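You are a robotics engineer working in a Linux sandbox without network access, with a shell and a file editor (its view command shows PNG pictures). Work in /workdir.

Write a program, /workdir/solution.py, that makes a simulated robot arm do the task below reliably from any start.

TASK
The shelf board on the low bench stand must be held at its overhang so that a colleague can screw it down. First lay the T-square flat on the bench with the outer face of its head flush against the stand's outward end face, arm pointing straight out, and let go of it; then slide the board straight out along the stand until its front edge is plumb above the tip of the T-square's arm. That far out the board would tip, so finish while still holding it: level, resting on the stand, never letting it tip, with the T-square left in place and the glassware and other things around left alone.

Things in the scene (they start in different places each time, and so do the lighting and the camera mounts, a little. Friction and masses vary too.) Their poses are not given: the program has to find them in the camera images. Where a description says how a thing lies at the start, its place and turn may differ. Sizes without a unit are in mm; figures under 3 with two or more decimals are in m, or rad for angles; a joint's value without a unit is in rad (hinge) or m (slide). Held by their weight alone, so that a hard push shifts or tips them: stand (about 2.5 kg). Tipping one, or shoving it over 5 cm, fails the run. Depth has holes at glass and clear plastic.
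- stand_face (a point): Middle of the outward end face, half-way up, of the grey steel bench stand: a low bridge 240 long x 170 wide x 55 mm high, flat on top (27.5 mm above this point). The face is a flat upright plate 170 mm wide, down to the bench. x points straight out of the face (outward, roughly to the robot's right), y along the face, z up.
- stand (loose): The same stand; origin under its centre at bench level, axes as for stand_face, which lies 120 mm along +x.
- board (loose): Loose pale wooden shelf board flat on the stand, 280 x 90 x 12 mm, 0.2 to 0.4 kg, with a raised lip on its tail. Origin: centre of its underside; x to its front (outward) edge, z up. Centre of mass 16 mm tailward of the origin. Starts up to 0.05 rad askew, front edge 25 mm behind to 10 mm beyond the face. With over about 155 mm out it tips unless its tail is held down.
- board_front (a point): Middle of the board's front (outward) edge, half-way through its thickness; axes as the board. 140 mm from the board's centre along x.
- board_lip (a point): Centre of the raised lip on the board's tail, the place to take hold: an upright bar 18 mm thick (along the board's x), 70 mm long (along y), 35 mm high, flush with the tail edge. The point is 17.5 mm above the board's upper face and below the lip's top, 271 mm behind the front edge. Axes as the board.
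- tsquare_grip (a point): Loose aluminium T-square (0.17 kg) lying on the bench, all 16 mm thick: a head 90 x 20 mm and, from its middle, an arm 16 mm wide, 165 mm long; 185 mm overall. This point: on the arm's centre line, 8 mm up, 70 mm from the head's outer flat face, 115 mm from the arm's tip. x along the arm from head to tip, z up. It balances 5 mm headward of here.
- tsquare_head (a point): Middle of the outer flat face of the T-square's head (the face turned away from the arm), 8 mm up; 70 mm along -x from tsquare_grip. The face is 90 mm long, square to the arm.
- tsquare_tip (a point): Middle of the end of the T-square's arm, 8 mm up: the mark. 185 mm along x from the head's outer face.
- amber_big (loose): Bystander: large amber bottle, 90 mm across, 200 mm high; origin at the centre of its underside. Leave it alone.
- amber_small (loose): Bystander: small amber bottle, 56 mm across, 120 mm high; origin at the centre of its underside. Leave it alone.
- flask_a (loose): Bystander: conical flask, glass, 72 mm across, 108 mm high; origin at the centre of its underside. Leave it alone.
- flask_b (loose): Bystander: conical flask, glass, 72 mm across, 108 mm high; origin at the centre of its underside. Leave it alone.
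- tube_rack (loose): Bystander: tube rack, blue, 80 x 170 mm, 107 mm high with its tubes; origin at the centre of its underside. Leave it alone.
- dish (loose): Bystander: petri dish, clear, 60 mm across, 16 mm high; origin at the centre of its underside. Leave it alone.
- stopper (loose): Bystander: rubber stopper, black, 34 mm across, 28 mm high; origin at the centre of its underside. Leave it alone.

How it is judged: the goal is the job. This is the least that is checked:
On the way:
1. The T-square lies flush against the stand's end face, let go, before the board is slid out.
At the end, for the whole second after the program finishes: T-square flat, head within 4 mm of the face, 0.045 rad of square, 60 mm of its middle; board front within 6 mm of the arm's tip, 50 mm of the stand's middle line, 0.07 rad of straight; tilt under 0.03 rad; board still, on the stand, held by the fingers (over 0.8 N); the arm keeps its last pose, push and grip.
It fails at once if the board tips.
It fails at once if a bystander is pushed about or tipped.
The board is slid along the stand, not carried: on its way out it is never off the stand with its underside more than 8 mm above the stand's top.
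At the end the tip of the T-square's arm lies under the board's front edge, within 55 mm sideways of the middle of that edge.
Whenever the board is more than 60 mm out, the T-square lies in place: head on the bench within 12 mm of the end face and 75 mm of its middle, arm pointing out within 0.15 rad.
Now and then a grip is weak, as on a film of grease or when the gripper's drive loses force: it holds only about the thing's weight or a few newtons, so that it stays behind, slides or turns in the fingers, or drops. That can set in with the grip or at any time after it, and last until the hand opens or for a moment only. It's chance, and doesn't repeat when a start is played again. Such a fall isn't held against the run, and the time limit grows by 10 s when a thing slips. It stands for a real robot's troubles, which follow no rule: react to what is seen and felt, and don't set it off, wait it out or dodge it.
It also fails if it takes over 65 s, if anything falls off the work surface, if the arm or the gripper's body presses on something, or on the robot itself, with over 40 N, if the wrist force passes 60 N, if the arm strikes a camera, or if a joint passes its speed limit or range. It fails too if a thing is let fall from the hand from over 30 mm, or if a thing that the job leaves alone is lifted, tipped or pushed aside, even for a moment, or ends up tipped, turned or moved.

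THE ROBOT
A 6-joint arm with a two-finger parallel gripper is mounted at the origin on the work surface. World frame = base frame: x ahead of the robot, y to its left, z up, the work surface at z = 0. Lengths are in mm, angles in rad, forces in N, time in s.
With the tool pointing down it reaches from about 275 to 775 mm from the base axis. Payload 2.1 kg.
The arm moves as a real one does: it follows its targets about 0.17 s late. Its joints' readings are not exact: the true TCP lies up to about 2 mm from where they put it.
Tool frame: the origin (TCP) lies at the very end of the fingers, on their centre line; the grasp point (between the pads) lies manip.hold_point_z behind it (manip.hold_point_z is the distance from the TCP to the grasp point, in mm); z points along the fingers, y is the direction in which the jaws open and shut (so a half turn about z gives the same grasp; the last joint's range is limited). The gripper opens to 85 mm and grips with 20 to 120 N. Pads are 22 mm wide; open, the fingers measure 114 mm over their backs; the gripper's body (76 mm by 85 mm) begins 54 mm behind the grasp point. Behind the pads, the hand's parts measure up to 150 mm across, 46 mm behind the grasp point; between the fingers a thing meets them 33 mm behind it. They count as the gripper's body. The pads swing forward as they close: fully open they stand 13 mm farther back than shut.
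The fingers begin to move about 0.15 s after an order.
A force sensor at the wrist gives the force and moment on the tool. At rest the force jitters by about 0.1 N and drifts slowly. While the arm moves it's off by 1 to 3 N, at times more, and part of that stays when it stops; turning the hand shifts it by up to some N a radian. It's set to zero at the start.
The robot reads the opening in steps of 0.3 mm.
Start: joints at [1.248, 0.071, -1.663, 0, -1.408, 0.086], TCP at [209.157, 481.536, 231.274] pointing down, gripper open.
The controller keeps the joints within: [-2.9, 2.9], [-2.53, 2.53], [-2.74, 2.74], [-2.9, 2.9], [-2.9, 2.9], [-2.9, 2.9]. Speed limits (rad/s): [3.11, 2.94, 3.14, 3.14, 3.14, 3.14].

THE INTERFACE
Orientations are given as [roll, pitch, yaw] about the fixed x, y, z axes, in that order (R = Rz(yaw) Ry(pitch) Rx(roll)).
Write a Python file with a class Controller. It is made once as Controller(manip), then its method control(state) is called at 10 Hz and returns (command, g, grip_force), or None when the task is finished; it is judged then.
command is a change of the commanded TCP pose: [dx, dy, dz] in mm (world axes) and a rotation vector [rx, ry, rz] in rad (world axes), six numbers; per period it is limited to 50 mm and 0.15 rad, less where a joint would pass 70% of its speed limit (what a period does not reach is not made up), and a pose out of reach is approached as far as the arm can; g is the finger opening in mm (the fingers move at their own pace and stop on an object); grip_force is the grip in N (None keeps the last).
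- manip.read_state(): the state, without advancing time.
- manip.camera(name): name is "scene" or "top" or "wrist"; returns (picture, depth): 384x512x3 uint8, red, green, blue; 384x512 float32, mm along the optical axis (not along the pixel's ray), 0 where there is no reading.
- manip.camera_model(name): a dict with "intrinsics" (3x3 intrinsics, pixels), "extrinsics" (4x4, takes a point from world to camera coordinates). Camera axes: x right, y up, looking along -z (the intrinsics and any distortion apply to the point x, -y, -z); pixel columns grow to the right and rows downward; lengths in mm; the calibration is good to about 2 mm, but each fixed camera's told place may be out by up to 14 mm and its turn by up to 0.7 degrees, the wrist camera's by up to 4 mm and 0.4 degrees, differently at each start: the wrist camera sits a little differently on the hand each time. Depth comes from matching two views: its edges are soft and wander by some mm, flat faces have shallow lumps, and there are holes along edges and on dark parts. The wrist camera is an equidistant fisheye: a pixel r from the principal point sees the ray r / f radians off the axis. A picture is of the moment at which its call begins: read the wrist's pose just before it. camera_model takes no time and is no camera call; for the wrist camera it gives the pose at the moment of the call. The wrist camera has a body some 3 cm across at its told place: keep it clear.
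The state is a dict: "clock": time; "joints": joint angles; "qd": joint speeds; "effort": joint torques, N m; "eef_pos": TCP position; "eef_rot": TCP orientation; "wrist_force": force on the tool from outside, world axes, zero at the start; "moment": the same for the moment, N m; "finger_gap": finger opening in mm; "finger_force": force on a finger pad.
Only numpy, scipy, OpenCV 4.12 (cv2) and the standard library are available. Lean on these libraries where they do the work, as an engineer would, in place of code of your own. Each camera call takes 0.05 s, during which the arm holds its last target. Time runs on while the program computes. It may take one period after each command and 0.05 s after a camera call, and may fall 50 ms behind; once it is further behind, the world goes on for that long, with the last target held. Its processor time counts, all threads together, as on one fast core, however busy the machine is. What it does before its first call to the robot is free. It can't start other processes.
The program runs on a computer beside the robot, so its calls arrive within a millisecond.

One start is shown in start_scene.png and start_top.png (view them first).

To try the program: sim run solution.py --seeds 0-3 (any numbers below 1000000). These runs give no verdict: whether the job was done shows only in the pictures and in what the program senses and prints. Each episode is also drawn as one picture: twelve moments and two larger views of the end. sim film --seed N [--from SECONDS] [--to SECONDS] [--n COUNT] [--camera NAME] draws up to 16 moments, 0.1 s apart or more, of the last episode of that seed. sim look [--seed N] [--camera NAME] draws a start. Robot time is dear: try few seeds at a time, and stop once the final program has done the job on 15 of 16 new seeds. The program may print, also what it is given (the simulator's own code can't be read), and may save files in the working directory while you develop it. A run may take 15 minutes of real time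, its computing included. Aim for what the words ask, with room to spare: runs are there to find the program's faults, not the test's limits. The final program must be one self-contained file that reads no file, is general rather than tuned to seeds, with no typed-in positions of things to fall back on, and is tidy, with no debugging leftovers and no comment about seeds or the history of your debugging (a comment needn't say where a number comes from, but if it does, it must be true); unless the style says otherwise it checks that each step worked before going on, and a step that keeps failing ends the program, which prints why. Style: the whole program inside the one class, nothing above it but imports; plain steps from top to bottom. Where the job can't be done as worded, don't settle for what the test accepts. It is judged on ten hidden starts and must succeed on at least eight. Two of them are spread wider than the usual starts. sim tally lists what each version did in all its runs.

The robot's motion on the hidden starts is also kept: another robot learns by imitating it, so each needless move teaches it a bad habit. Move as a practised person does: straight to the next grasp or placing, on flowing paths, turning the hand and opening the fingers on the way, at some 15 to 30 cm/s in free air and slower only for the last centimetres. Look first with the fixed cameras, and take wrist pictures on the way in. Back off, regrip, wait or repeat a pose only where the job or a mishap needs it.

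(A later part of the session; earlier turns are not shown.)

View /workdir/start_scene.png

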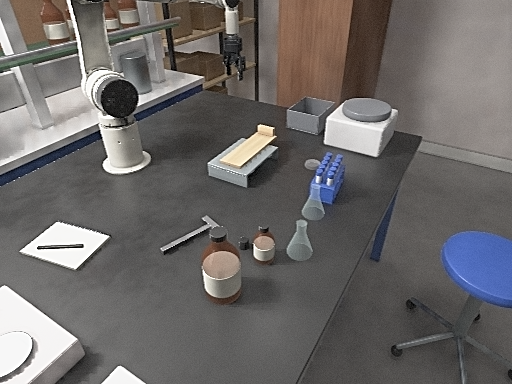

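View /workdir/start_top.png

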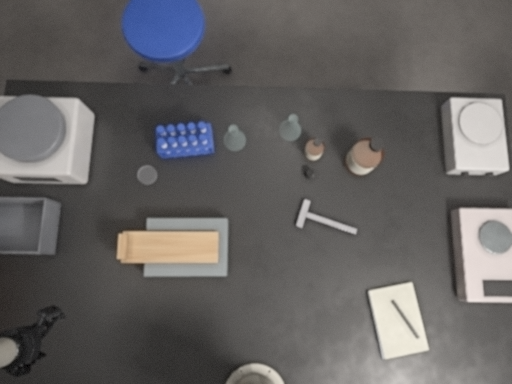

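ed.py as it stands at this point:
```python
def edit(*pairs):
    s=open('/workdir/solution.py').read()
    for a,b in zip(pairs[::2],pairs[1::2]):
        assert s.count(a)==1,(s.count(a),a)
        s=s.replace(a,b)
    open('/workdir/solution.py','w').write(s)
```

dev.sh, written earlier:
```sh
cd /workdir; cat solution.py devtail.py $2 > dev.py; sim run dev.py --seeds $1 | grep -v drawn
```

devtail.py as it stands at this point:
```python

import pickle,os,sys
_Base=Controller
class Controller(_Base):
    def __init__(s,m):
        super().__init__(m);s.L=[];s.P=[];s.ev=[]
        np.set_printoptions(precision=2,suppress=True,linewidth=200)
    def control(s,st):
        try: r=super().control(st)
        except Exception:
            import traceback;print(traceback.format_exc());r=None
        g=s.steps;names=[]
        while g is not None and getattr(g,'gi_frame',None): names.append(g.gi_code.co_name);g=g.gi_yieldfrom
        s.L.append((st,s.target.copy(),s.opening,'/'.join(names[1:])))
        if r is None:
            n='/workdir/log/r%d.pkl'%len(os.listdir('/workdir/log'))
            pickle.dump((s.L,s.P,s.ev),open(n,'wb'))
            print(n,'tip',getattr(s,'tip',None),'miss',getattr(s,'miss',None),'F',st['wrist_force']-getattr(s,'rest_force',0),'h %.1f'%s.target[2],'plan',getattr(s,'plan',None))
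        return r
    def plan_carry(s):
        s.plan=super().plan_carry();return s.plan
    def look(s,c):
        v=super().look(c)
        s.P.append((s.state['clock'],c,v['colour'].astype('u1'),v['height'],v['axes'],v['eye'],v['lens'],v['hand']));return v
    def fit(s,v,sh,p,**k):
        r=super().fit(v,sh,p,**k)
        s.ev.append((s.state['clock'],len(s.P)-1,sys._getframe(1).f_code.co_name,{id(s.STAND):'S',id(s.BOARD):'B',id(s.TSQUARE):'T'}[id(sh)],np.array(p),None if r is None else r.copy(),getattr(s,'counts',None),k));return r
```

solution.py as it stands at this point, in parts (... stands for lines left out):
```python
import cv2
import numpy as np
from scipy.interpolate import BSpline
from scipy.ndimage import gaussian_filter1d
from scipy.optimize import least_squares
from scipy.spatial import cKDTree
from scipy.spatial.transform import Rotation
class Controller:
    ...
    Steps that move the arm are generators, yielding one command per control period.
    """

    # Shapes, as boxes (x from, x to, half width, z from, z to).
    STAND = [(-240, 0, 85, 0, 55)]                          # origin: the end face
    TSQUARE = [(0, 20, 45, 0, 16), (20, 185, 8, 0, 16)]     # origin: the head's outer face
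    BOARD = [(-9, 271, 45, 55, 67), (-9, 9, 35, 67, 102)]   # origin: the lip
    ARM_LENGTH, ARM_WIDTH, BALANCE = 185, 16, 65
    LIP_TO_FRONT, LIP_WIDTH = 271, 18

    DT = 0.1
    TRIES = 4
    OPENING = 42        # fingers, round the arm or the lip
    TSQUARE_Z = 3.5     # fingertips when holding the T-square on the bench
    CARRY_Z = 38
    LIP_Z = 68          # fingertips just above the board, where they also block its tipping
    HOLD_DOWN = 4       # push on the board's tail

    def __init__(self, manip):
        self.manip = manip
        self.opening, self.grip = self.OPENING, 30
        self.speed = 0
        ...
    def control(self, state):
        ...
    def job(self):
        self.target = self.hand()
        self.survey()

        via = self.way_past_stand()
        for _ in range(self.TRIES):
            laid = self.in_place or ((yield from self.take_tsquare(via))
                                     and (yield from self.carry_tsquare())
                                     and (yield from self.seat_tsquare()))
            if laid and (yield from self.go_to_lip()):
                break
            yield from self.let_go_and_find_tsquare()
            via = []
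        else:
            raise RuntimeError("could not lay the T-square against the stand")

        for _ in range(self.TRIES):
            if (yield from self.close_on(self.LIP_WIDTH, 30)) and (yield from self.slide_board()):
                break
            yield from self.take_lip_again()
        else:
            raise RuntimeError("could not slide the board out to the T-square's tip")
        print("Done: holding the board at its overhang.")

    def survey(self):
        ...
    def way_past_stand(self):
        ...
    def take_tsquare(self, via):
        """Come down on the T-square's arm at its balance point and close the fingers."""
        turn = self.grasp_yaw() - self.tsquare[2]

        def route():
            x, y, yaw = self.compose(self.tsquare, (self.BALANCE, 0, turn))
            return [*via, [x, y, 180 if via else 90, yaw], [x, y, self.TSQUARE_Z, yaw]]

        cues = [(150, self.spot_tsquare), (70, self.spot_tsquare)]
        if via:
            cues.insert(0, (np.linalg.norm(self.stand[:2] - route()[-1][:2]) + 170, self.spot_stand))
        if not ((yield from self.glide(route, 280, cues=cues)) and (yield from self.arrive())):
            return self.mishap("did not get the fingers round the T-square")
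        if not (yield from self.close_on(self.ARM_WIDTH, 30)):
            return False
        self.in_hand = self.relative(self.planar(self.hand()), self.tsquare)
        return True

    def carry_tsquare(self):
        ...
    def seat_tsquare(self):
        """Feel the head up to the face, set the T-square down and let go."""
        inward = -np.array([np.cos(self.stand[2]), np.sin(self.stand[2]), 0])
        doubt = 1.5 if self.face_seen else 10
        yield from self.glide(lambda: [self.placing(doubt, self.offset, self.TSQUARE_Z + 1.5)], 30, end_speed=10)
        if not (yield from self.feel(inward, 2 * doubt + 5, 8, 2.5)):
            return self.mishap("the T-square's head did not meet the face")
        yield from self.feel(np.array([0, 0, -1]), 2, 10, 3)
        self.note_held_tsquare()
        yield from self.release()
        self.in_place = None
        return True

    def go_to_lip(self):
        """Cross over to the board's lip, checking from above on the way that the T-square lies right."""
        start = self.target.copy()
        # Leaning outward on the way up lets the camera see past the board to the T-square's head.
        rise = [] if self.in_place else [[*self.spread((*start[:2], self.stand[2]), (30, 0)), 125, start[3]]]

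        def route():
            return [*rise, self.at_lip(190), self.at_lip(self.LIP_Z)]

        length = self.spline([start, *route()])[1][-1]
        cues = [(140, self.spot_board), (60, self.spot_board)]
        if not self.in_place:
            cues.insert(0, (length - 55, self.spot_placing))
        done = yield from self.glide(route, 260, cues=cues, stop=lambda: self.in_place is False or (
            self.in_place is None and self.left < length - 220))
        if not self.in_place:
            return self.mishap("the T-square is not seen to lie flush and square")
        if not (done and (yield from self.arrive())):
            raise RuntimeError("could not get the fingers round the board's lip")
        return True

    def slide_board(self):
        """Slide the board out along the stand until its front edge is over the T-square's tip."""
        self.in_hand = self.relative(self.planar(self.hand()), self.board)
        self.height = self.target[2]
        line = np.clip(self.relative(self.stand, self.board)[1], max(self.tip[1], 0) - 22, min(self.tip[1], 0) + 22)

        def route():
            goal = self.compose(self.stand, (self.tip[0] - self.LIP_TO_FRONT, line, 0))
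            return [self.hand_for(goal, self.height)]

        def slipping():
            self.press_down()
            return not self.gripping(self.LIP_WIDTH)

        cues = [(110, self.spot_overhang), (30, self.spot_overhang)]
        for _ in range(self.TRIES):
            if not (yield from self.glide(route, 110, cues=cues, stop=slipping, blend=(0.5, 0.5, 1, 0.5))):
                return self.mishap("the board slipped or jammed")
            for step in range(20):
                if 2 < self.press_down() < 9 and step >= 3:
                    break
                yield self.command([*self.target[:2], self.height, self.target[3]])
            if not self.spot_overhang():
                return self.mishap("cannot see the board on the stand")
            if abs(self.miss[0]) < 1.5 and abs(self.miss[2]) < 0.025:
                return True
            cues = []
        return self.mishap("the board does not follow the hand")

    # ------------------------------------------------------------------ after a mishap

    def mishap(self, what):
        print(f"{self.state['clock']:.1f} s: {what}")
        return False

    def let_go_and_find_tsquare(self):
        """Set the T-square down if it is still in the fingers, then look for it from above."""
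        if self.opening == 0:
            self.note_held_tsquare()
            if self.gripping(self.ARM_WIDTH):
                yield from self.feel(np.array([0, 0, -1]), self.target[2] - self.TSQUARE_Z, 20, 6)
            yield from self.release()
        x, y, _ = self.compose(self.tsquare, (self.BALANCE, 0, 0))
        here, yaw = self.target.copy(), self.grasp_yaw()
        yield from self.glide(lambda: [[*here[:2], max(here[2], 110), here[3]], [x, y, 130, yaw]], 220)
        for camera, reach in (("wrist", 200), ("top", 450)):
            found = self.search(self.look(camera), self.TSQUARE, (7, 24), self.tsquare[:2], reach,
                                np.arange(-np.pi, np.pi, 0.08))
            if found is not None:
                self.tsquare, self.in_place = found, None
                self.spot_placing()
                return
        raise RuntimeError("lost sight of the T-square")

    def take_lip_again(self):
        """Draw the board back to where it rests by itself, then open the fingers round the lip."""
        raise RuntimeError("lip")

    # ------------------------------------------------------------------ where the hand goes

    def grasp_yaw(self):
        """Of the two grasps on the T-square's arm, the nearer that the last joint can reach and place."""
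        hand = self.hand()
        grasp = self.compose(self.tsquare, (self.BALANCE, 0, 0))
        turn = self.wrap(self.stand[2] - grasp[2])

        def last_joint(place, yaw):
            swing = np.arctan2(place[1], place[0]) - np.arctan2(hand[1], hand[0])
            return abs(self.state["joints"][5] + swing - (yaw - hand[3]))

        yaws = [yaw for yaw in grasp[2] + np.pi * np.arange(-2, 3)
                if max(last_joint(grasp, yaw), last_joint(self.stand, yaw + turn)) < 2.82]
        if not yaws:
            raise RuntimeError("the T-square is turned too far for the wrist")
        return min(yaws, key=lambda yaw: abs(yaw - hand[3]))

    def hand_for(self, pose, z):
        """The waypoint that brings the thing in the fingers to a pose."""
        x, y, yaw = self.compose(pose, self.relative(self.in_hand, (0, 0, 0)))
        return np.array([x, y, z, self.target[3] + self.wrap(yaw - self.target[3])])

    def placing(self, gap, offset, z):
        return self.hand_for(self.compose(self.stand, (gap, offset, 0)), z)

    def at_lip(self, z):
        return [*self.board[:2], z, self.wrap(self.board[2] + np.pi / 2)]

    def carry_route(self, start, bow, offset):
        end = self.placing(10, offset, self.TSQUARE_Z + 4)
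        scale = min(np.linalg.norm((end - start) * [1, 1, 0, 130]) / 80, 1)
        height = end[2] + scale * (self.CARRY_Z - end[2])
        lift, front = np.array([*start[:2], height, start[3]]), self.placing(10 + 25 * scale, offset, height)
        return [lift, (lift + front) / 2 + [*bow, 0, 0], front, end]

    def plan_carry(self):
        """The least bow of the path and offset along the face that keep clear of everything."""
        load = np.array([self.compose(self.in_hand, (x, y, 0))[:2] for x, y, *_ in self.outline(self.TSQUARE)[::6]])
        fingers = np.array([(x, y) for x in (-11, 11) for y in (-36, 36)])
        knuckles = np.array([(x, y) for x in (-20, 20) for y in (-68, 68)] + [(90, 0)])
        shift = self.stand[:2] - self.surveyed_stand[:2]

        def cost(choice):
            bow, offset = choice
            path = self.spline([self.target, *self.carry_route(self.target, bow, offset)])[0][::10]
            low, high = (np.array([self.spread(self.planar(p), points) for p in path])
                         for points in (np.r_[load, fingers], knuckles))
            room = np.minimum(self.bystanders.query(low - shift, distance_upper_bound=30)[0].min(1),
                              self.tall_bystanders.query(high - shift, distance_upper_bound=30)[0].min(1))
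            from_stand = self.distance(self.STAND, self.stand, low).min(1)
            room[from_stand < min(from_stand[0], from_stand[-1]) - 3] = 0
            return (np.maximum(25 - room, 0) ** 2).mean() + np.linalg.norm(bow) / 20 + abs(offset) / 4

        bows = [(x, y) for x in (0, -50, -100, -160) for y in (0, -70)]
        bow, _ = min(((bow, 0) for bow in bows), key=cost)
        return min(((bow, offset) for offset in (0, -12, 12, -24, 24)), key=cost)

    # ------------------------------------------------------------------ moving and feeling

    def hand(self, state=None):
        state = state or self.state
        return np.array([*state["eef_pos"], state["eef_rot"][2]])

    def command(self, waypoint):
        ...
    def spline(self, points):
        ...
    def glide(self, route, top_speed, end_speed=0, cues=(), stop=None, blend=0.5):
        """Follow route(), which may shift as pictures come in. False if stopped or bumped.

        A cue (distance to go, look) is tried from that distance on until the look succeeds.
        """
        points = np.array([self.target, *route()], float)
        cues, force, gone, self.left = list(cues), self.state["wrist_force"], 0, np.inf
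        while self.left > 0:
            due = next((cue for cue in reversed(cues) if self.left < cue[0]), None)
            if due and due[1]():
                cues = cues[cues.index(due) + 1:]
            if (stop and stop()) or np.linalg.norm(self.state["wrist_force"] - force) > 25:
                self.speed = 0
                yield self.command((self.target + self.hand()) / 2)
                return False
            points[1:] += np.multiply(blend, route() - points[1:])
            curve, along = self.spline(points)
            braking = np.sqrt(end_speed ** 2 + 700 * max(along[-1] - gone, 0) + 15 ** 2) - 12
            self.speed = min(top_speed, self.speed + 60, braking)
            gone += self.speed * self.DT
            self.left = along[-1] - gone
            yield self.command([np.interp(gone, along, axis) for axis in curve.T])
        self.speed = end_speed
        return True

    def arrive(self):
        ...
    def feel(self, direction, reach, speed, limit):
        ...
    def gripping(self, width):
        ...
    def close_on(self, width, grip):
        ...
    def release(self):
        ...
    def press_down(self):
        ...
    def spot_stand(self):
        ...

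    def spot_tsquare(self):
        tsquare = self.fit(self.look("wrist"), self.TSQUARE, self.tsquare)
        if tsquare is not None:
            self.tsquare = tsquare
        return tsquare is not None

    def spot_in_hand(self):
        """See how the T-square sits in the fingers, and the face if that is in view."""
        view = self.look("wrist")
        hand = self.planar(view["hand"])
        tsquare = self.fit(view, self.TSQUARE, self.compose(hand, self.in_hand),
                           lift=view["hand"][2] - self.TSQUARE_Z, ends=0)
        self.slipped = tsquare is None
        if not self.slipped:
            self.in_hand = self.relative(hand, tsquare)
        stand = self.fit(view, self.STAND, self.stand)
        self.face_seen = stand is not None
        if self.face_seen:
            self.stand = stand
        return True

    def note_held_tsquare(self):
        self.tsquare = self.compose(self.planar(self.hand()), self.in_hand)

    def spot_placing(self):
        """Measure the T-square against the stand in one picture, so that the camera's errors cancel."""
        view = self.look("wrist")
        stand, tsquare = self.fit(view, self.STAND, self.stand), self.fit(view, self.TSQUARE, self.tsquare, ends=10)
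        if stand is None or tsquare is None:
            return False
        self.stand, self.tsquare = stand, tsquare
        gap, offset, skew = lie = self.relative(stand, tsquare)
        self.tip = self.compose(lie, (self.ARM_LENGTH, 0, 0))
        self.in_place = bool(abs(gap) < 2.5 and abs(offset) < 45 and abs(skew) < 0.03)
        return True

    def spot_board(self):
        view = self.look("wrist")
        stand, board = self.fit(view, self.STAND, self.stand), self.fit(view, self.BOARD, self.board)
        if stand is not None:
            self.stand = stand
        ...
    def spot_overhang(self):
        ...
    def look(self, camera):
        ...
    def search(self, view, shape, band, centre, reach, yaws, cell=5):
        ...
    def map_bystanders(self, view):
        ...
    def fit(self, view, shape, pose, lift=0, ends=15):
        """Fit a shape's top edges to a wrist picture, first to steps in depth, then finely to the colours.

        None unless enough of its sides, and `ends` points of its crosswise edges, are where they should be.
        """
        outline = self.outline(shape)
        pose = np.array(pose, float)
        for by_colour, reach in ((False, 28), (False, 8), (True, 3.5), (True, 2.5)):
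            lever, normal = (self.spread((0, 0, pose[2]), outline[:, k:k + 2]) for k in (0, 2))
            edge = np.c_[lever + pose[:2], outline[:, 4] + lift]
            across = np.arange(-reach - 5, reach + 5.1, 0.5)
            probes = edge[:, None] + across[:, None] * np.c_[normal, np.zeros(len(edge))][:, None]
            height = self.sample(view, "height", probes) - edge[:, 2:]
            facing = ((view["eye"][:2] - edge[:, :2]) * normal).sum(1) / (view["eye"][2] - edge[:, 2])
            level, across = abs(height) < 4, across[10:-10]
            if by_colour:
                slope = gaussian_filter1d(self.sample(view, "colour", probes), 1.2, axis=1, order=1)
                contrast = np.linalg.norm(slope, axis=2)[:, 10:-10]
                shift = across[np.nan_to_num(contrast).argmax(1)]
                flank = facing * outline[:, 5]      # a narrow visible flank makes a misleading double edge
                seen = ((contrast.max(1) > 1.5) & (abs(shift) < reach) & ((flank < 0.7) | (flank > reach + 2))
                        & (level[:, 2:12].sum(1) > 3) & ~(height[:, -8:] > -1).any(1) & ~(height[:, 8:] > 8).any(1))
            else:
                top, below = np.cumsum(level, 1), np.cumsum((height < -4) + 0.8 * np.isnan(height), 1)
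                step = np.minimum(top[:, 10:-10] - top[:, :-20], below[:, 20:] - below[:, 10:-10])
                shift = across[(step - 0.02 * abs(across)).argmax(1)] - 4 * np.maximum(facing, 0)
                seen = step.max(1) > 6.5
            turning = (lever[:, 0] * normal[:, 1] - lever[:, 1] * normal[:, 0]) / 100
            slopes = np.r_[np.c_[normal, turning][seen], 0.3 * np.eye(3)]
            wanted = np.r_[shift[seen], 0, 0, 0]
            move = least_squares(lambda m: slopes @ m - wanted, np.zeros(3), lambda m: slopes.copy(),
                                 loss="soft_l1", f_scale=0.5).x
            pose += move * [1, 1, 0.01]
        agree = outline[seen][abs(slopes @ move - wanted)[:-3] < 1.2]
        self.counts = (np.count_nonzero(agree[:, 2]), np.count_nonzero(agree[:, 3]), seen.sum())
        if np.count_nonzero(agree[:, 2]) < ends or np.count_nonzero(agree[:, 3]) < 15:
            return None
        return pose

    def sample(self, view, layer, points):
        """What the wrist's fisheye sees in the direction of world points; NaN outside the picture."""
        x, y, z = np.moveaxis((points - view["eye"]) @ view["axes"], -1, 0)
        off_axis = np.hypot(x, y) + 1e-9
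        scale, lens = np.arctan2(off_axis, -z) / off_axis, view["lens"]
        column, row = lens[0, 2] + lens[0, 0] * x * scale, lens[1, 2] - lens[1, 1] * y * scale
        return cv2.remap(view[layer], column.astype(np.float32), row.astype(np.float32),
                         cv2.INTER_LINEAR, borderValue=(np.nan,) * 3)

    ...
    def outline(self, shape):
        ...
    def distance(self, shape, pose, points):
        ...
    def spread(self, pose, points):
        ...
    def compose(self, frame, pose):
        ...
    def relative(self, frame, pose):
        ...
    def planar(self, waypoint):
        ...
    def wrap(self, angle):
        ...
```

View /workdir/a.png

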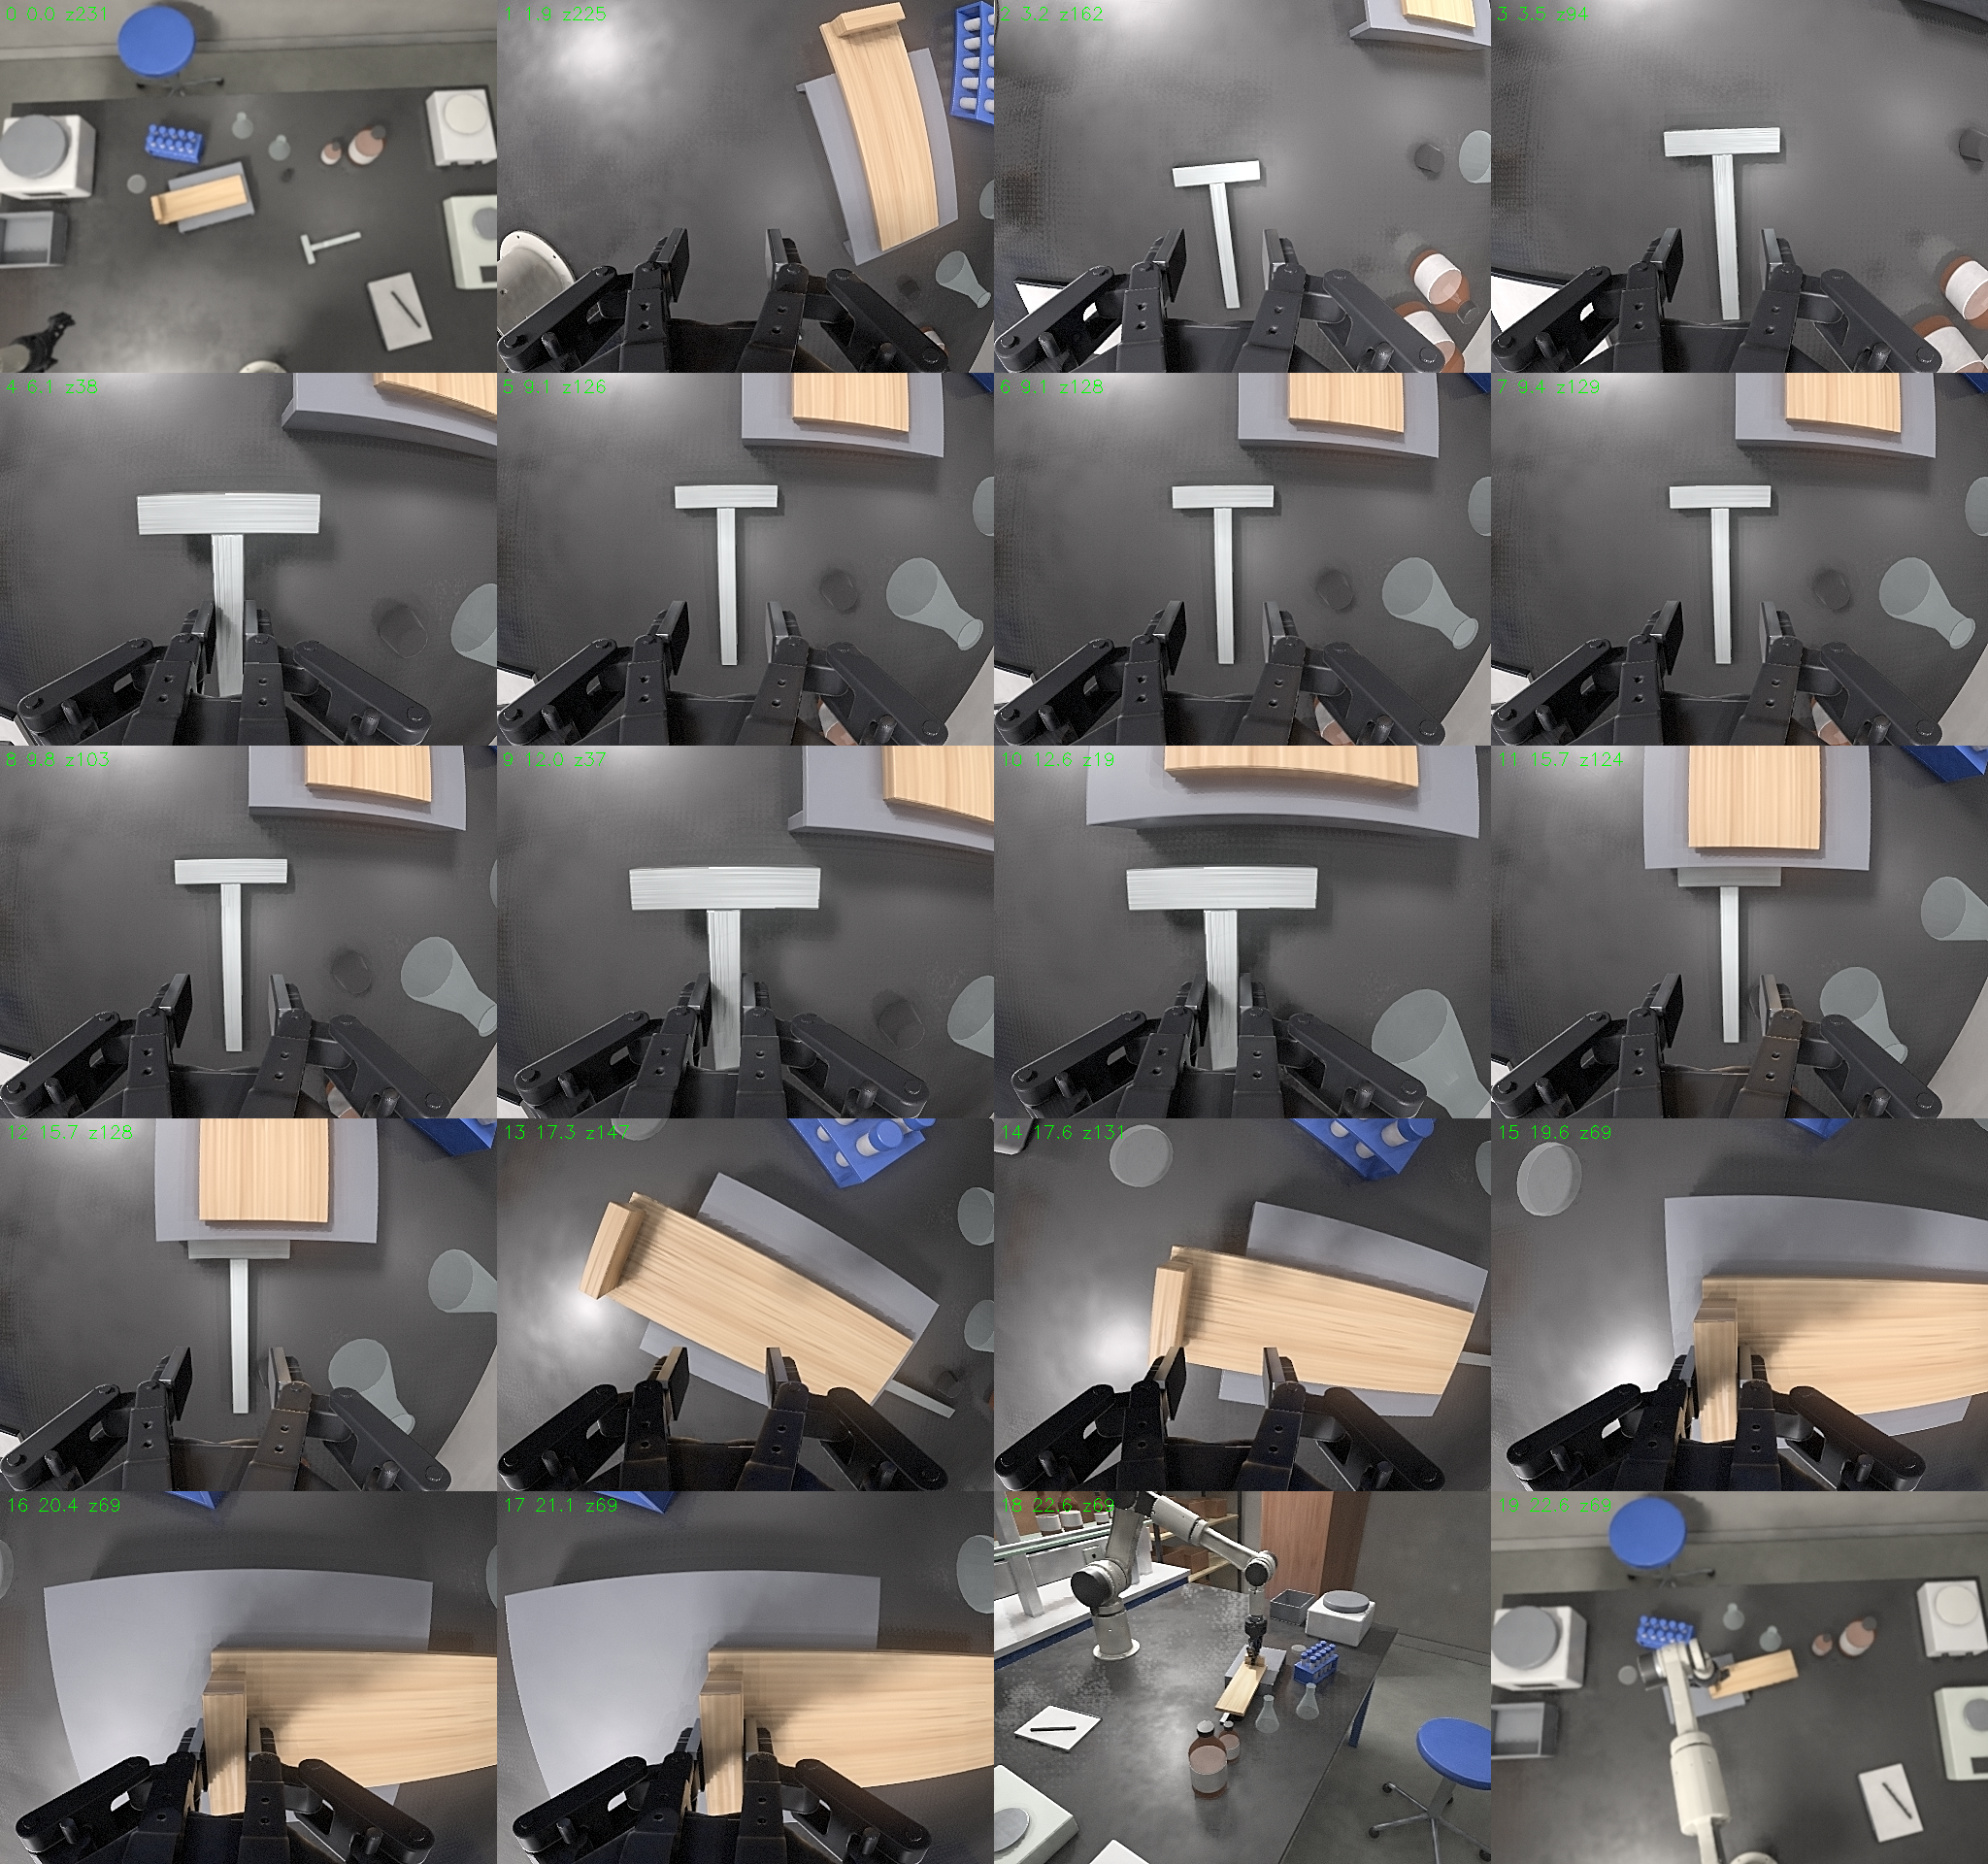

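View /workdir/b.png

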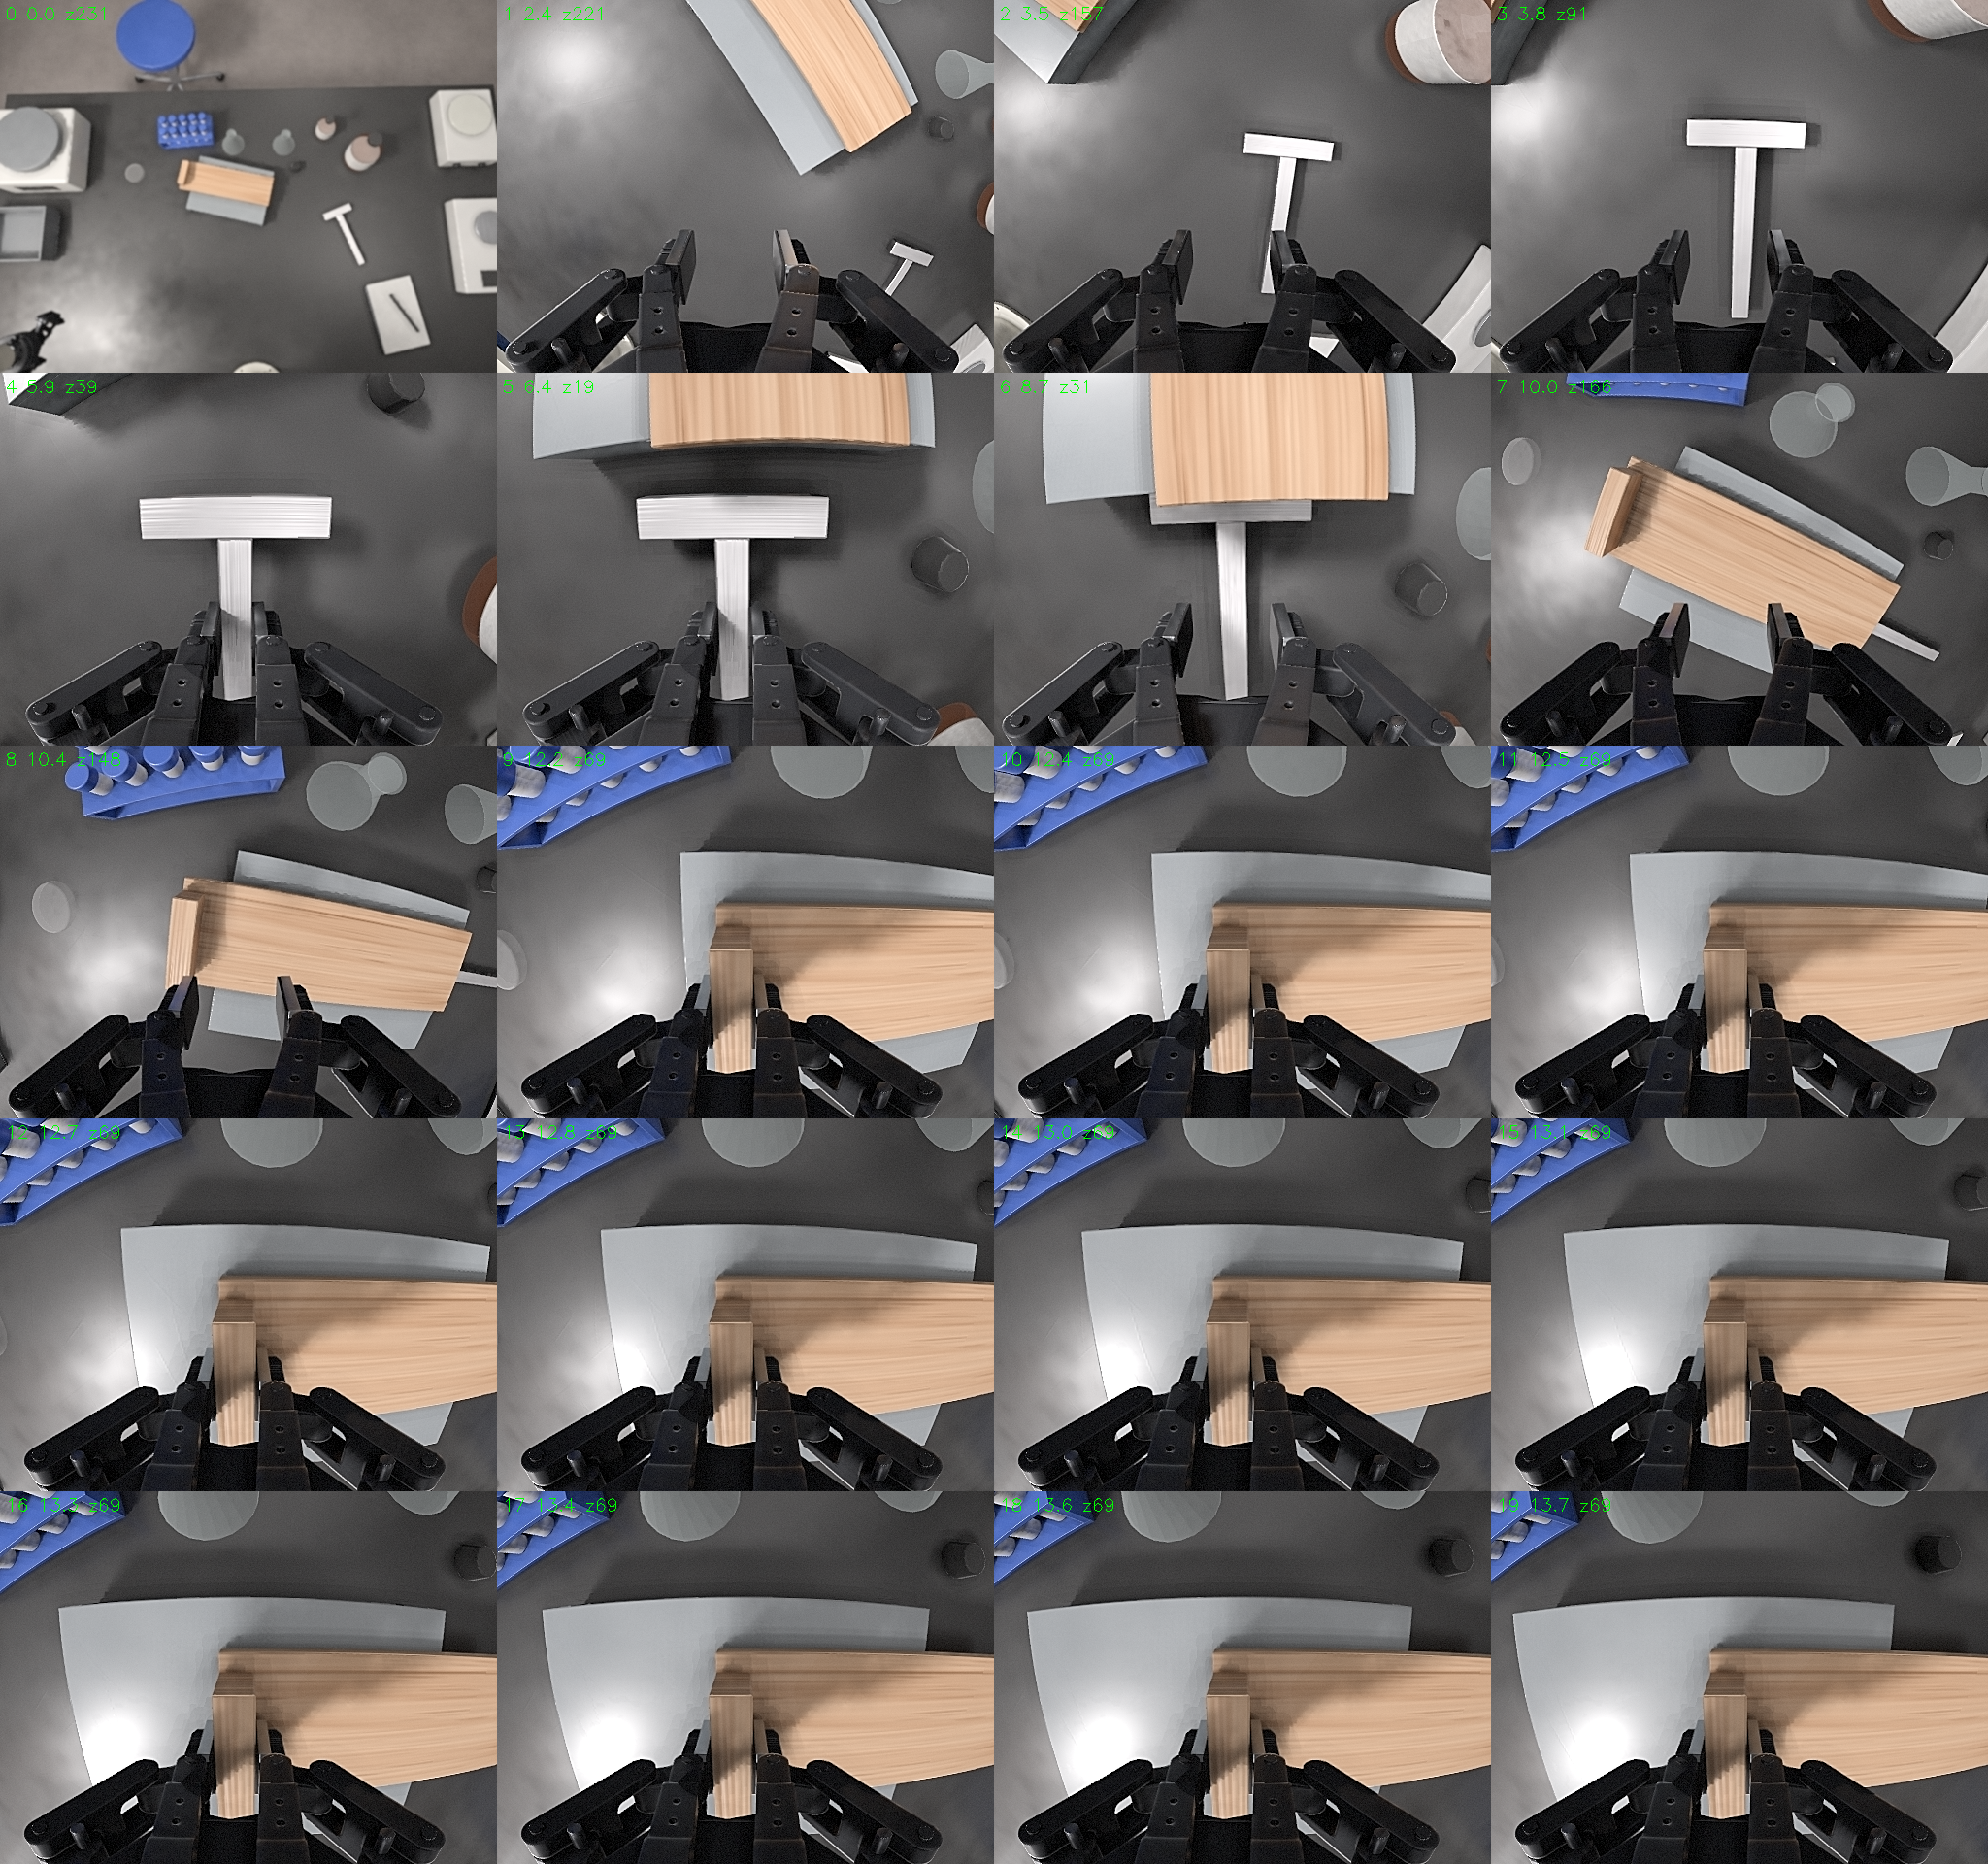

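```bash
cd /workdir; python3 - <<'E'
from ed import edit
s=open('solution.py').read()
def cut(a,b): return s[s.index(a):s.index(b)]
edit(
cut('        outline = self.outline(shape)\n','    def sample('),
'''        outline = self.outline(shape)
        pose = np.array(pose, float)
        for reach in (28, 8, 3.5, 2.5):
            lever, normal = (self.spread((0, 0, pose[2]), outline[:, k:k + 2]) for k in (0, 2))
            edge = np.c_[lever + pose[:2], outline[:, 4] + lift]
            across = np.arange(-reach - 5, reach + 5.1, 0.5)
            probes = edge[:, None] + across[:, None] * np.c_[normal, np.zeros(len(edge))][:, None]
            height = self.sample(view, "height", probes) - edge[:, 2:]
            facing = ((view["eye"][:2] - edge[:, :2]) * normal).sum(1) / (view["eye"][2] - edge[:, 2])
            level, across = abs(height) < 4, across[10:-10]

            top, below = np.cumsum(level, 1), np.cumsum((height < -4) + 0.8 * np.isnan(height), 1)
            step = np.minimum(top[:, 10:-10] - top[:, :-20], below[:, 20:] - below[:, 10:-10])
            shift = across[(step - 0.02 * abs(across)).argmax(1)] - 4 * np.maximum(facing, 0)
            weight = 0.4 * (step.max(1) > 6.5)
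            if reach < 5:
                slope = gaussian_filter1d(self.sample(view, "colour", probes), 1.2, axis=1, order=1)
                contrast = np.linalg.norm(slope, axis=2)[:, 10:-10]
                strongest = across[np.nan_to_num(contrast).argmax(1)]
                flank = facing * outline[:, 5]      # a narrow visible flank makes a misleading double edge
                sharp = ((contrast.max(1) > 1.5) & (abs(strongest) < reach) & ((flank < 0.7) | (flank > reach + 2))
                         & (level[:, 2:12].sum(1) > 3) & ~(height[:, -8:] > -1).any(1) & ~(height[:, 8:] > 8).any(1))
                shift, weight = np.where(sharp, strongest, shift), np.where(sharp, 1, weight)

            turning = (lever[:, 0] * normal[:, 1] - lever[:, 1] * normal[:, 0]) / 100
            slopes = np.r_[np.c_[normal, turning] * weight[:, None], 0.2 * np.eye(3)]
            wanted = np.r_[shift * weight, 0, 0, 0]
            move = least_squares(lambda m: slopes @ m - wanted, np.zeros(3), lambda m: slopes.copy(),
                                 loss="soft_l1", f_scale=0.3).x
            pose += move * [1, 1, 0.01]
        agree = (weight > 0) & (abs(slopes @ move - wanted)[:-3] < 1.2)
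        crosswise, lengthwise = np.count_nonzero(outline[agree, 2:4], axis=0)
        self.counts = (crosswise, lengthwise, (weight == 1).sum())
        return pose if crosswise >= ends and lengthwise >= 12 else None

''',
cut('    def carry_route(','    # ------------------------------------------------------------------ moving'),
'''    def carry_route(self, start, bow, offset):
        end = self.placing(10, offset, self.touchdown_z + 4)
        scale = min(np.linalg.norm((end - start) * [1, 1, 0, 130]) / 80, 1)
        height = end[2] + scale * (self.CARRY_Z - end[2])
        lift, front = np.array([*start[:2], height, start[3]]), self.placing(10 + 25 * scale, offset, height)
        sideways = np.array([lift[1] - front[1], front[0] - lift[0], 0, 0])
        return [lift, (lift + front) / 2 + bow * sideways, front, end]

    def plan_carry(self):
        """The least sideways bow of the path, and offset along the face, that keep clear of everything."""
        load = np.r_[self.spread(self.in_hand, self.outline(self.TSQUARE)[::7, :2]),
                     [(x, y) for x in (-11, 11) for y in (-36, 36)]]
        body = np.r_[load, [(x, y) for x in (-20, 20) for y in (-68, 68)], [(90, 0)]]
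        shift = self.stand[:2] - self.surveyed_stand[:2]

        def crowding(bow, offset):
            path = self.spline([self.target, *self.carry_route(self.target, bow, offset)])[0][::8]
            swept = np.array([self.spread(self.planar(waypoint), body) for waypoint in path])
            low = swept[:, :len(load)]
            landing = low[len(path) // 2:][path[len(path) // 2:, 2] < self.CARRY_Z - 3]
            from_stand = self.distance(self.STAND, self.stand, low).min(1)
            return max(0, min(from_stand[0], from_stand[-1]) - 2 - from_stand.min(),
                       22 - self.tall_bystanders.query(swept[4:] - shift, distance_upper_bound=30)[0].min(),
                       18 - self.bystanders.query(landing - shift, distance_upper_bound=30)[0].min())

        if crowding(0, 0) == 0:
            return 0, 0
        choices = [(bow, offset) for bow in (0, 0.2, -0.2, 0.45, -0.45) for offset in (0, -12, -24, 12)]
        return min(choices, key=lambda choice: crowding(*choice) + 8 * abs(choice[0]) + abs(choice[1]) / 4)

''',
cut('    def let_go_and_find_tsquare','    # ------------------------------------------------------------------ where the hand'),
'''    def let_go_and_find_tsquare(self):
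        """Set the T-square down if it is still in the fingers, else look for it from above."""
        self.in_place = None
        if self.opening == 0:
            self.tsquare = self.compose(self.planar(self.target), self.in_hand)
            held = self.gripping(self.ARM_WIDTH)
            if held:
                x, y, z, yaw = self.target
                yield from self.glide(lambda: [[x, y, min(z, self.touchdown_z + 5), yaw]], 50, end_speed=10)
                yield from self.feel(self.DOWN, self.target[2] - self.TSQUARE_Z, 10, 5)
            yield from self.release()
            if held and self.spot_tsquare():
                return
        x, y, _ = self.compose(self.tsquare, (self.BALANCE, 0, 0))
        here, yaw = self.target.copy(), self.grasp_yaw()
        yield from self.glide(lambda: [[*here[:2], max(here[2], 110), here[3]], [x, y, 125, yaw]], 220)
        for camera, reach in (("wrist", 200), ("top", 450)):
            found = self.search(self.look(camera), self.TSQUARE, (7, 24), self.tsquare[:2], reach,
                                np.arange(-np.pi, np.pi, 0.08))
            if found is not None:
                self.tsquare = found
                self.spot_placing()
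                return
        raise RuntimeError("lost sight of the T-square")

    def take_lip_again(self):
        """Draw the board back to where it rests by itself, then open the fingers round the lip."""
        beyond = self.relative(self.stand, self.planar(self.target))[0] + self.LIP_TO_FRONT - self.SAFE_OVERHANG
        if beyond > 0:
            back, yaw = self.spread((*self.target[:2], self.stand[2]), (-beyond, 0)), self.target[3]
            if not ((yield from self.glide(lambda: [[*back, self.target[2], yaw]], 90)) and (yield from self.arrive())):
                raise RuntimeError("the board is jammed")
        yield from self.release()
        self.board = np.array([*self.target[:2], self.target[3] - np.pi / 2])
        if not self.spot_board():
            raise RuntimeError("lost sight of the board")
        yield from self.glide(lambda: [self.at_lip(self.LIP_Z)], 60)
        yield from self.arrive()

''',
cut('    def spot_in_hand','    def spot_placing'),
'''    def spot_in_hand(self):
        """See how the T-square sits in the fingers, sunk or pitched, and the face if that is in view."""
        view = self.look("wrist")
        hand = self.planar(view["hand"])
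        expected = self.compose(hand, self.in_hand)
        points = view["points"][::2, ::2]
        points = points[(points[..., 2] > 6) & (points[..., 2] < view["hand"][2] + 35)]
        along = self.spread((0, 0, -expected[2]), points[:, :2] - expected[:2])[:, 0]
        on_top = (self.distance(self.TSQUARE, expected, points[:, :2]) < -4) & (abs(along - self.BALANCE) > 20)
        self.slipped = on_top.sum() < 50
        if self.slipped:
            return True
        along, top = along[on_top], points[on_top, 2]
        head, pitch = least_squares(lambda line: line[0] + line[1] * along - top, [np.median(top), 0],
                                    loss="cauchy", x_scale=[1, 0.01]).x
        lowest = min(head, head + pitch * self.ARM_LENGTH) - self.THICKNESS
        lift = head + pitch * self.BALANCE - self.THICKNESS
        self.sag = (view["hand"][2] - lowest, pitch)
        self.touchdown_z = max(self.TSQUARE_Z, view["hand"][2] - lowest - 1.5)
        tsquare = self.fit(view, self.TSQUARE, expected, lift=lift, ends=0)
        self.slipped = tsquare is None or abs(pitch) > 0.035
        if not self.slipped:
            self.in_hand = self.relative(hand, tsquare)
        stand = self.fit(view, self.STAND, self.stand)
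        self.face_seen = stand is not None
        if self.face_seen:
            self.stand = stand
        return True

''',
cut('        yield from self.glide(lambda: [self.placing(doubt','    def go_to_lip'),
'''        if not (yield from self.glide(lambda: [self.placing(doubt, self.offset, self.touchdown_z + 1.5)],
                                      30, end_speed=10)):
            return self.mishap("the T-square bumped into something")
        # A weak grip gives way before the push is felt, so it is the next picture that judges the result.
        yield from self.feel(inward, 2 * doubt + 2, 8, 2.5)
        yield from self.feel(self.DOWN, 3, 8, 3)
        self.tsquare = self.compose(self.stand, (0, self.offset, 0))
        yield from self.release()
        self.in_place = None
        return True

''',
'''        if not (yield from self.close_on(self.ARM_WIDTH, 30)):
            return False
        self.in_hand = self.relative(self.planar(self.hand()), self.tsquare)
        return True
''','''        self.in_hand = self.relative(self.planar(self.target), self.tsquare)
        self.touchdown_z = self.TSQUARE_Z
        return (yield from self.close_on(self.ARM_WIDTH, 24))
''',
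'180 if via else 90, yaw]','above, yaw]',
'''        turn = self.grasp_yaw() - self.tsquare[2]
''','''        turn, above = self.grasp_yaw() - self.tsquare[2], max(0.78 * self.target[2], self.TSQUARE_Z)
''',
'ARM_LENGTH, ARM_WIDTH, BALANCE = 185, 16, 65','ARM_LENGTH, ARM_WIDTH, THICKNESS, BALANCE = 185, 16, 16, 65',
'LIP_TO_FRONT, LIP_WIDTH = 271, 18','LIP_TO_FRONT, LIP_WIDTH, SAFE_OVERHANG = 271, 18, 120',
'    TRIES = 4\n','    TRIES = 5\n    DOWN = np.array([0, 0, -1])\n',
'''            if (stop and stop()) or np.linalg.norm(self.state["wrist_force"] - force) > 25:
                self.speed = 0
                yield self.command((self.target + self.hand()) / 2)
                return False
''','''            bumped = np.linalg.norm(self.state["wrist_force"] - force) > 20
            if bumped or (stop and stop()):
                self.speed = 0
                yield self.command(self.hand() if bumped else self.target)
                return False
''',
'''            self.press_down()
            return not self.gripping(self.LIP_WIDTH)
''','''            self.press_down()
            squeezes.append(self.state["finger_force"])
            return max(squeezes[-3:]) < self.grip / 4 or not self.gripping(self.LIP_WIDTH)
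''',
'''        self.height = self.target[2]
''','''        self.height, squeezes = self.target[2], [self.grip]
''',
'''            if not self.spot_overhang():
                return self.mishap("cannot see the board on the stand")
''','''            if slipping():
                return self.mishap("the grip on the lip has gone weak")
            if not any(self.spot_overhang() for _ in range(self.TRIES)):
                raise RuntimeError("cannot see the board on the stand to check its overhang")
''',
)
E
sed -i "s/'plan',getattr(s,'plan',None))/'plan',getattr(s,'plan',None),'sag',np.round(getattr(s,'sag',0),3))/" devtail.py
cat > touch.py <<'E'
_B2=Controller
class Controller(_B2):
    def job(s):
        s.target=s.hand();s.survey();s.opening=18
        p=s.compose(s.stand,(-110,0,0));y=s.wrap(s.stand[2]+np.pi/2)
        yield from s.glide(lambda:[[*p[:2],200,y],[*p[:2],72,y]],280)
        for _ in range(4): yield s.command(s.target)
        f=s.state['wrist_force'][2]
        for _ in range(25):
            yield s.command(s.target-[0,0,.4,0])
            if s.state['wrist_force'][2]-f>2.5: break
        print('touch',s.hand()[2].round(2),s.target[2].round(2),s.state['wrist_force'][2]-f)
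E
bash dev.sh 0-7 touch.py | grep touch; bash dev.sh 0-2
```

```text
    touch 66.7 65.6 5.108821013477262
    touch 66.69 65.6 5.199727989107353
    touch 66.68 65.6 7.359008072928253
    touch 66.68 65.6 6.892783354398445
    touch 66.68 65.6 5.61982440042425
    touch 66.68 65.6 5.836864343529701
    touch 66.69 65.6 4.936638010302523
    touch 66.68 65.6 6.477676031932303
seed 0: ran (14.97 s, 0.17 s of it while the program computed)
  peaks (forces smoothed over 0.04 s; joint_speed as a share of its limit): {'wrist_N': 13.01, 'joint_speed': 0.41}
  printed:
    Done: holding the board at its overhang.
    /workdir/log/r17.pkl tip [184.63   0.22  -0.  ] miss [-0.58 13.4  -0.  ] F [-0.46  1.28  3.05] h 68.7 plan (0, 0) sag [5.02 0.  ]
seed 1: ran (14.97 s, 0.17 s of it while the program computed)
  peaks (forces smoothed over 0.04 s; joint_speed as a share of its limit): {'wrist_N': 12.96, 'joint_speed': 0.41}
  printed:
    Done: holding the board at its overhang.
    /workdir/log/r16.pkl tip [184.67 -23.04   0.  ] miss [-0.55 21.4   0.  ] F [0.08 1.03 4.62] h 68.7 plan (0, -24) sag [4.92 0.  ]
seed 2: ran (14.76 s, 0.16 s of it while the program computed)
  peaks (forces smoothed over 0.04 s; joint_speed as a share of its limit): {'wrist_N': 7.76, 'joint_speed': 0.41}
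  printed:
    Done: holding the board at its overhang.
    /workdir/log/r18.pkl tip [184.85   0.79  -0.  ] miss [ 0.09 14.97  0.  ] F [-0.69  0.7   4.54] h 68.8 plan (0, 0) sag [4.78 0.  ]
3 run
```

```bash
cd /workdir; python3 - <<'E'
from ed import edit
edit('LIP_Z = 68   ','LIP_Z = 67   ')
E
cat > flip.py <<'E'
_B2=Controller
class Controller(_B2):
    def grasp_yaw(s):
        return s.wrap(s.tsquare[2])
E
cat > drop.py <<'E'
_B2=Controller
class Controller(_B2):
    n=0;k=0
    def control(s,st):
        name=s.L[-1][3] if s.L else ''
        if 'slide_board' in name:
            s.k+=1
            if 15<s.k<20: st=dict(st,finger_force=2.)
        r=super().control(st)
        if r and 'carry' in name:
            s.n+=1
            if 4<s.n<7: return r[0],24,r[2]
        return r
E
bash dev.sh 4-9; bash dev.sh 0,5 flip.py; bash dev.sh 3 drop.py
```

```text
seed 4: ran (14.98 s, 0.18 s of it while the program computed)
  peaks (forces smoothed over 0.04 s; joint_speed as a share of its limit): {'wrist_N': 19.25, 'joint_speed': 0.4}
  printed:
    Done: holding the board at its overhang.
    /workdir/log/r21.pkl tip [184.34   0.55   0.  ] miss [-0.73 -0.49  0.  ] F [0.06 0.67 3.11] h 67.9 plan (0, 0) sag [ 4.92 -0.  ]
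seed 5: ran (15.87 s, 0.17 s of it while the program computed)
  peaks (forces smoothed over 0.04 s; joint_speed as a share of its limit): {'wrist_N': 20.23, 'joint_speed': 0.39}
  printed:
    Done: holding the board at its overhang.
    /workdir/log/r20.pkl tip [184.87   0.09  -0.  ] miss [-0.13  0.5   0.  ] F [-0.5   0.93  4.09] h 68.0 plan (0, 0) sag [4.94 0.  ]
seed 6: ran (14.62 s, 0.17 s of it while the program computed)
  peaks (forces smoothed over 0.04 s; joint_speed as a share of its limit): {'wrist_N': 13.72, 'joint_speed': 0.41}
  printed:
    Done: holding the board at its overhang.
    /workdir/log/r19.pkl tip [184.73 -24.02  -0.  ] miss [-0.56 22.04  0.  ] F [-0.06  1.4   2.14] h 68.0 plan (0, -24) sag [4.87 0.  ]
seed 7: ran (16.22 s, 0.17 s of it while the program computed)
  peaks (forces smoothed over 0.04 s; joint_speed as a share of its limit): {'wrist_N': 21.79, 'joint_speed': 0.4}
  printed:
    Done: holding the board at its overhang.
    /workdir/log/r22.pkl tip [184.73  -0.24  -0.  ] miss [-0.4  11.07  0.  ] F [0.01 1.43 4.54] h 67.9 plan (0, 0) sag [ 4.75 -0.  ]
seed 8: ran (15.66 s, 0.16 s of it while the program computed)
  peaks (forces smoothed over 0.04 s; joint_speed as a share of its limit): {'wrist_N': 14.75, 'joint_speed': 0.42}
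  printed:
    Done: holding the board at its overhang.
    /workdir/log/r23.pkl tip [185.1    3.39   0.01] miss [ 0.2  -6.31  0.  ] F [-0.26  2.06  5.5 ] h 67.7 plan (0, 0) sag [4.82 0.  ]
seed 9: ran (16.81 s, 0.16 s of it while the program computed)
  peaks (forces smoothed over 0.04 s; joint_speed as a share of its limit): {'wrist_N': 12.22, 'joint_speed': 0.4}
  printed:
    12.9 s: the board slipped or jammed
    Done: holding the board at its overhang.
    /workdir/log/r24.pkl tip [184.94   0.8   -0.  ] miss [ 0.15 10.71  0.  ] F [-0.24  1.8   4.61] h 67.2 plan (0, 0) sag [5.09 0.  ]
6 run
seed 0: ran (16.77 s, 0.17 s of it while the program computed)
  peaks (forces smoothed over 0.04 s; joint_speed as a share of its limit): {'wrist_N': 14.15, 'joint_speed': 0.28}
  printed:
    Done: holding the board at its overhang.
    /workdir/log/r26.pkl tip [184.89  -0.59  -0.  ] miss [-0.52 14.13  0.  ] F [-0.4   0.35  2.6 ] h 67.8 plan (0, 0) sag [4.88 0.  ]
seed 5: ran (17.22 s, 0.17 s of it while the program computed)
  peaks (forces smoothed over 0.04 s; joint_speed as a share of its limit): {'wrist_N': 19.79, 'joint_speed': 0.21}
  printed:
    Done: holding the board at its overhang.
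    /workdir/log/r25.pkl tip [185.     3.43   0.  ] miss [-0.01 -3.3  -0.  ] F [-0.17  1.11  2.29] h 68.0 plan (0, 0) sag [4.74 0.  ]
2 run
seed 3: ran (22.05 s, 0.25 s of it while the program computed)
  peaks (forces smoothed over 0.04 s; joint_speed as a share of its limit): {'wrist_N': 18.59, 'joint_speed': 0.42}
  printed:
    5.7 s: the T-square slipped on the way
    17.4 s: the board slipped or jammed
    Done: holding the board at its overhang.
    /workdir/log/r27.pkl tip [184.75  -0.45  -0.  ] miss [-0.48  1.92 -0.  ] F [-0.97  1.55  2.26] h 67.2 plan (0, 0) sag [4.88 0.  ]
1 run
```

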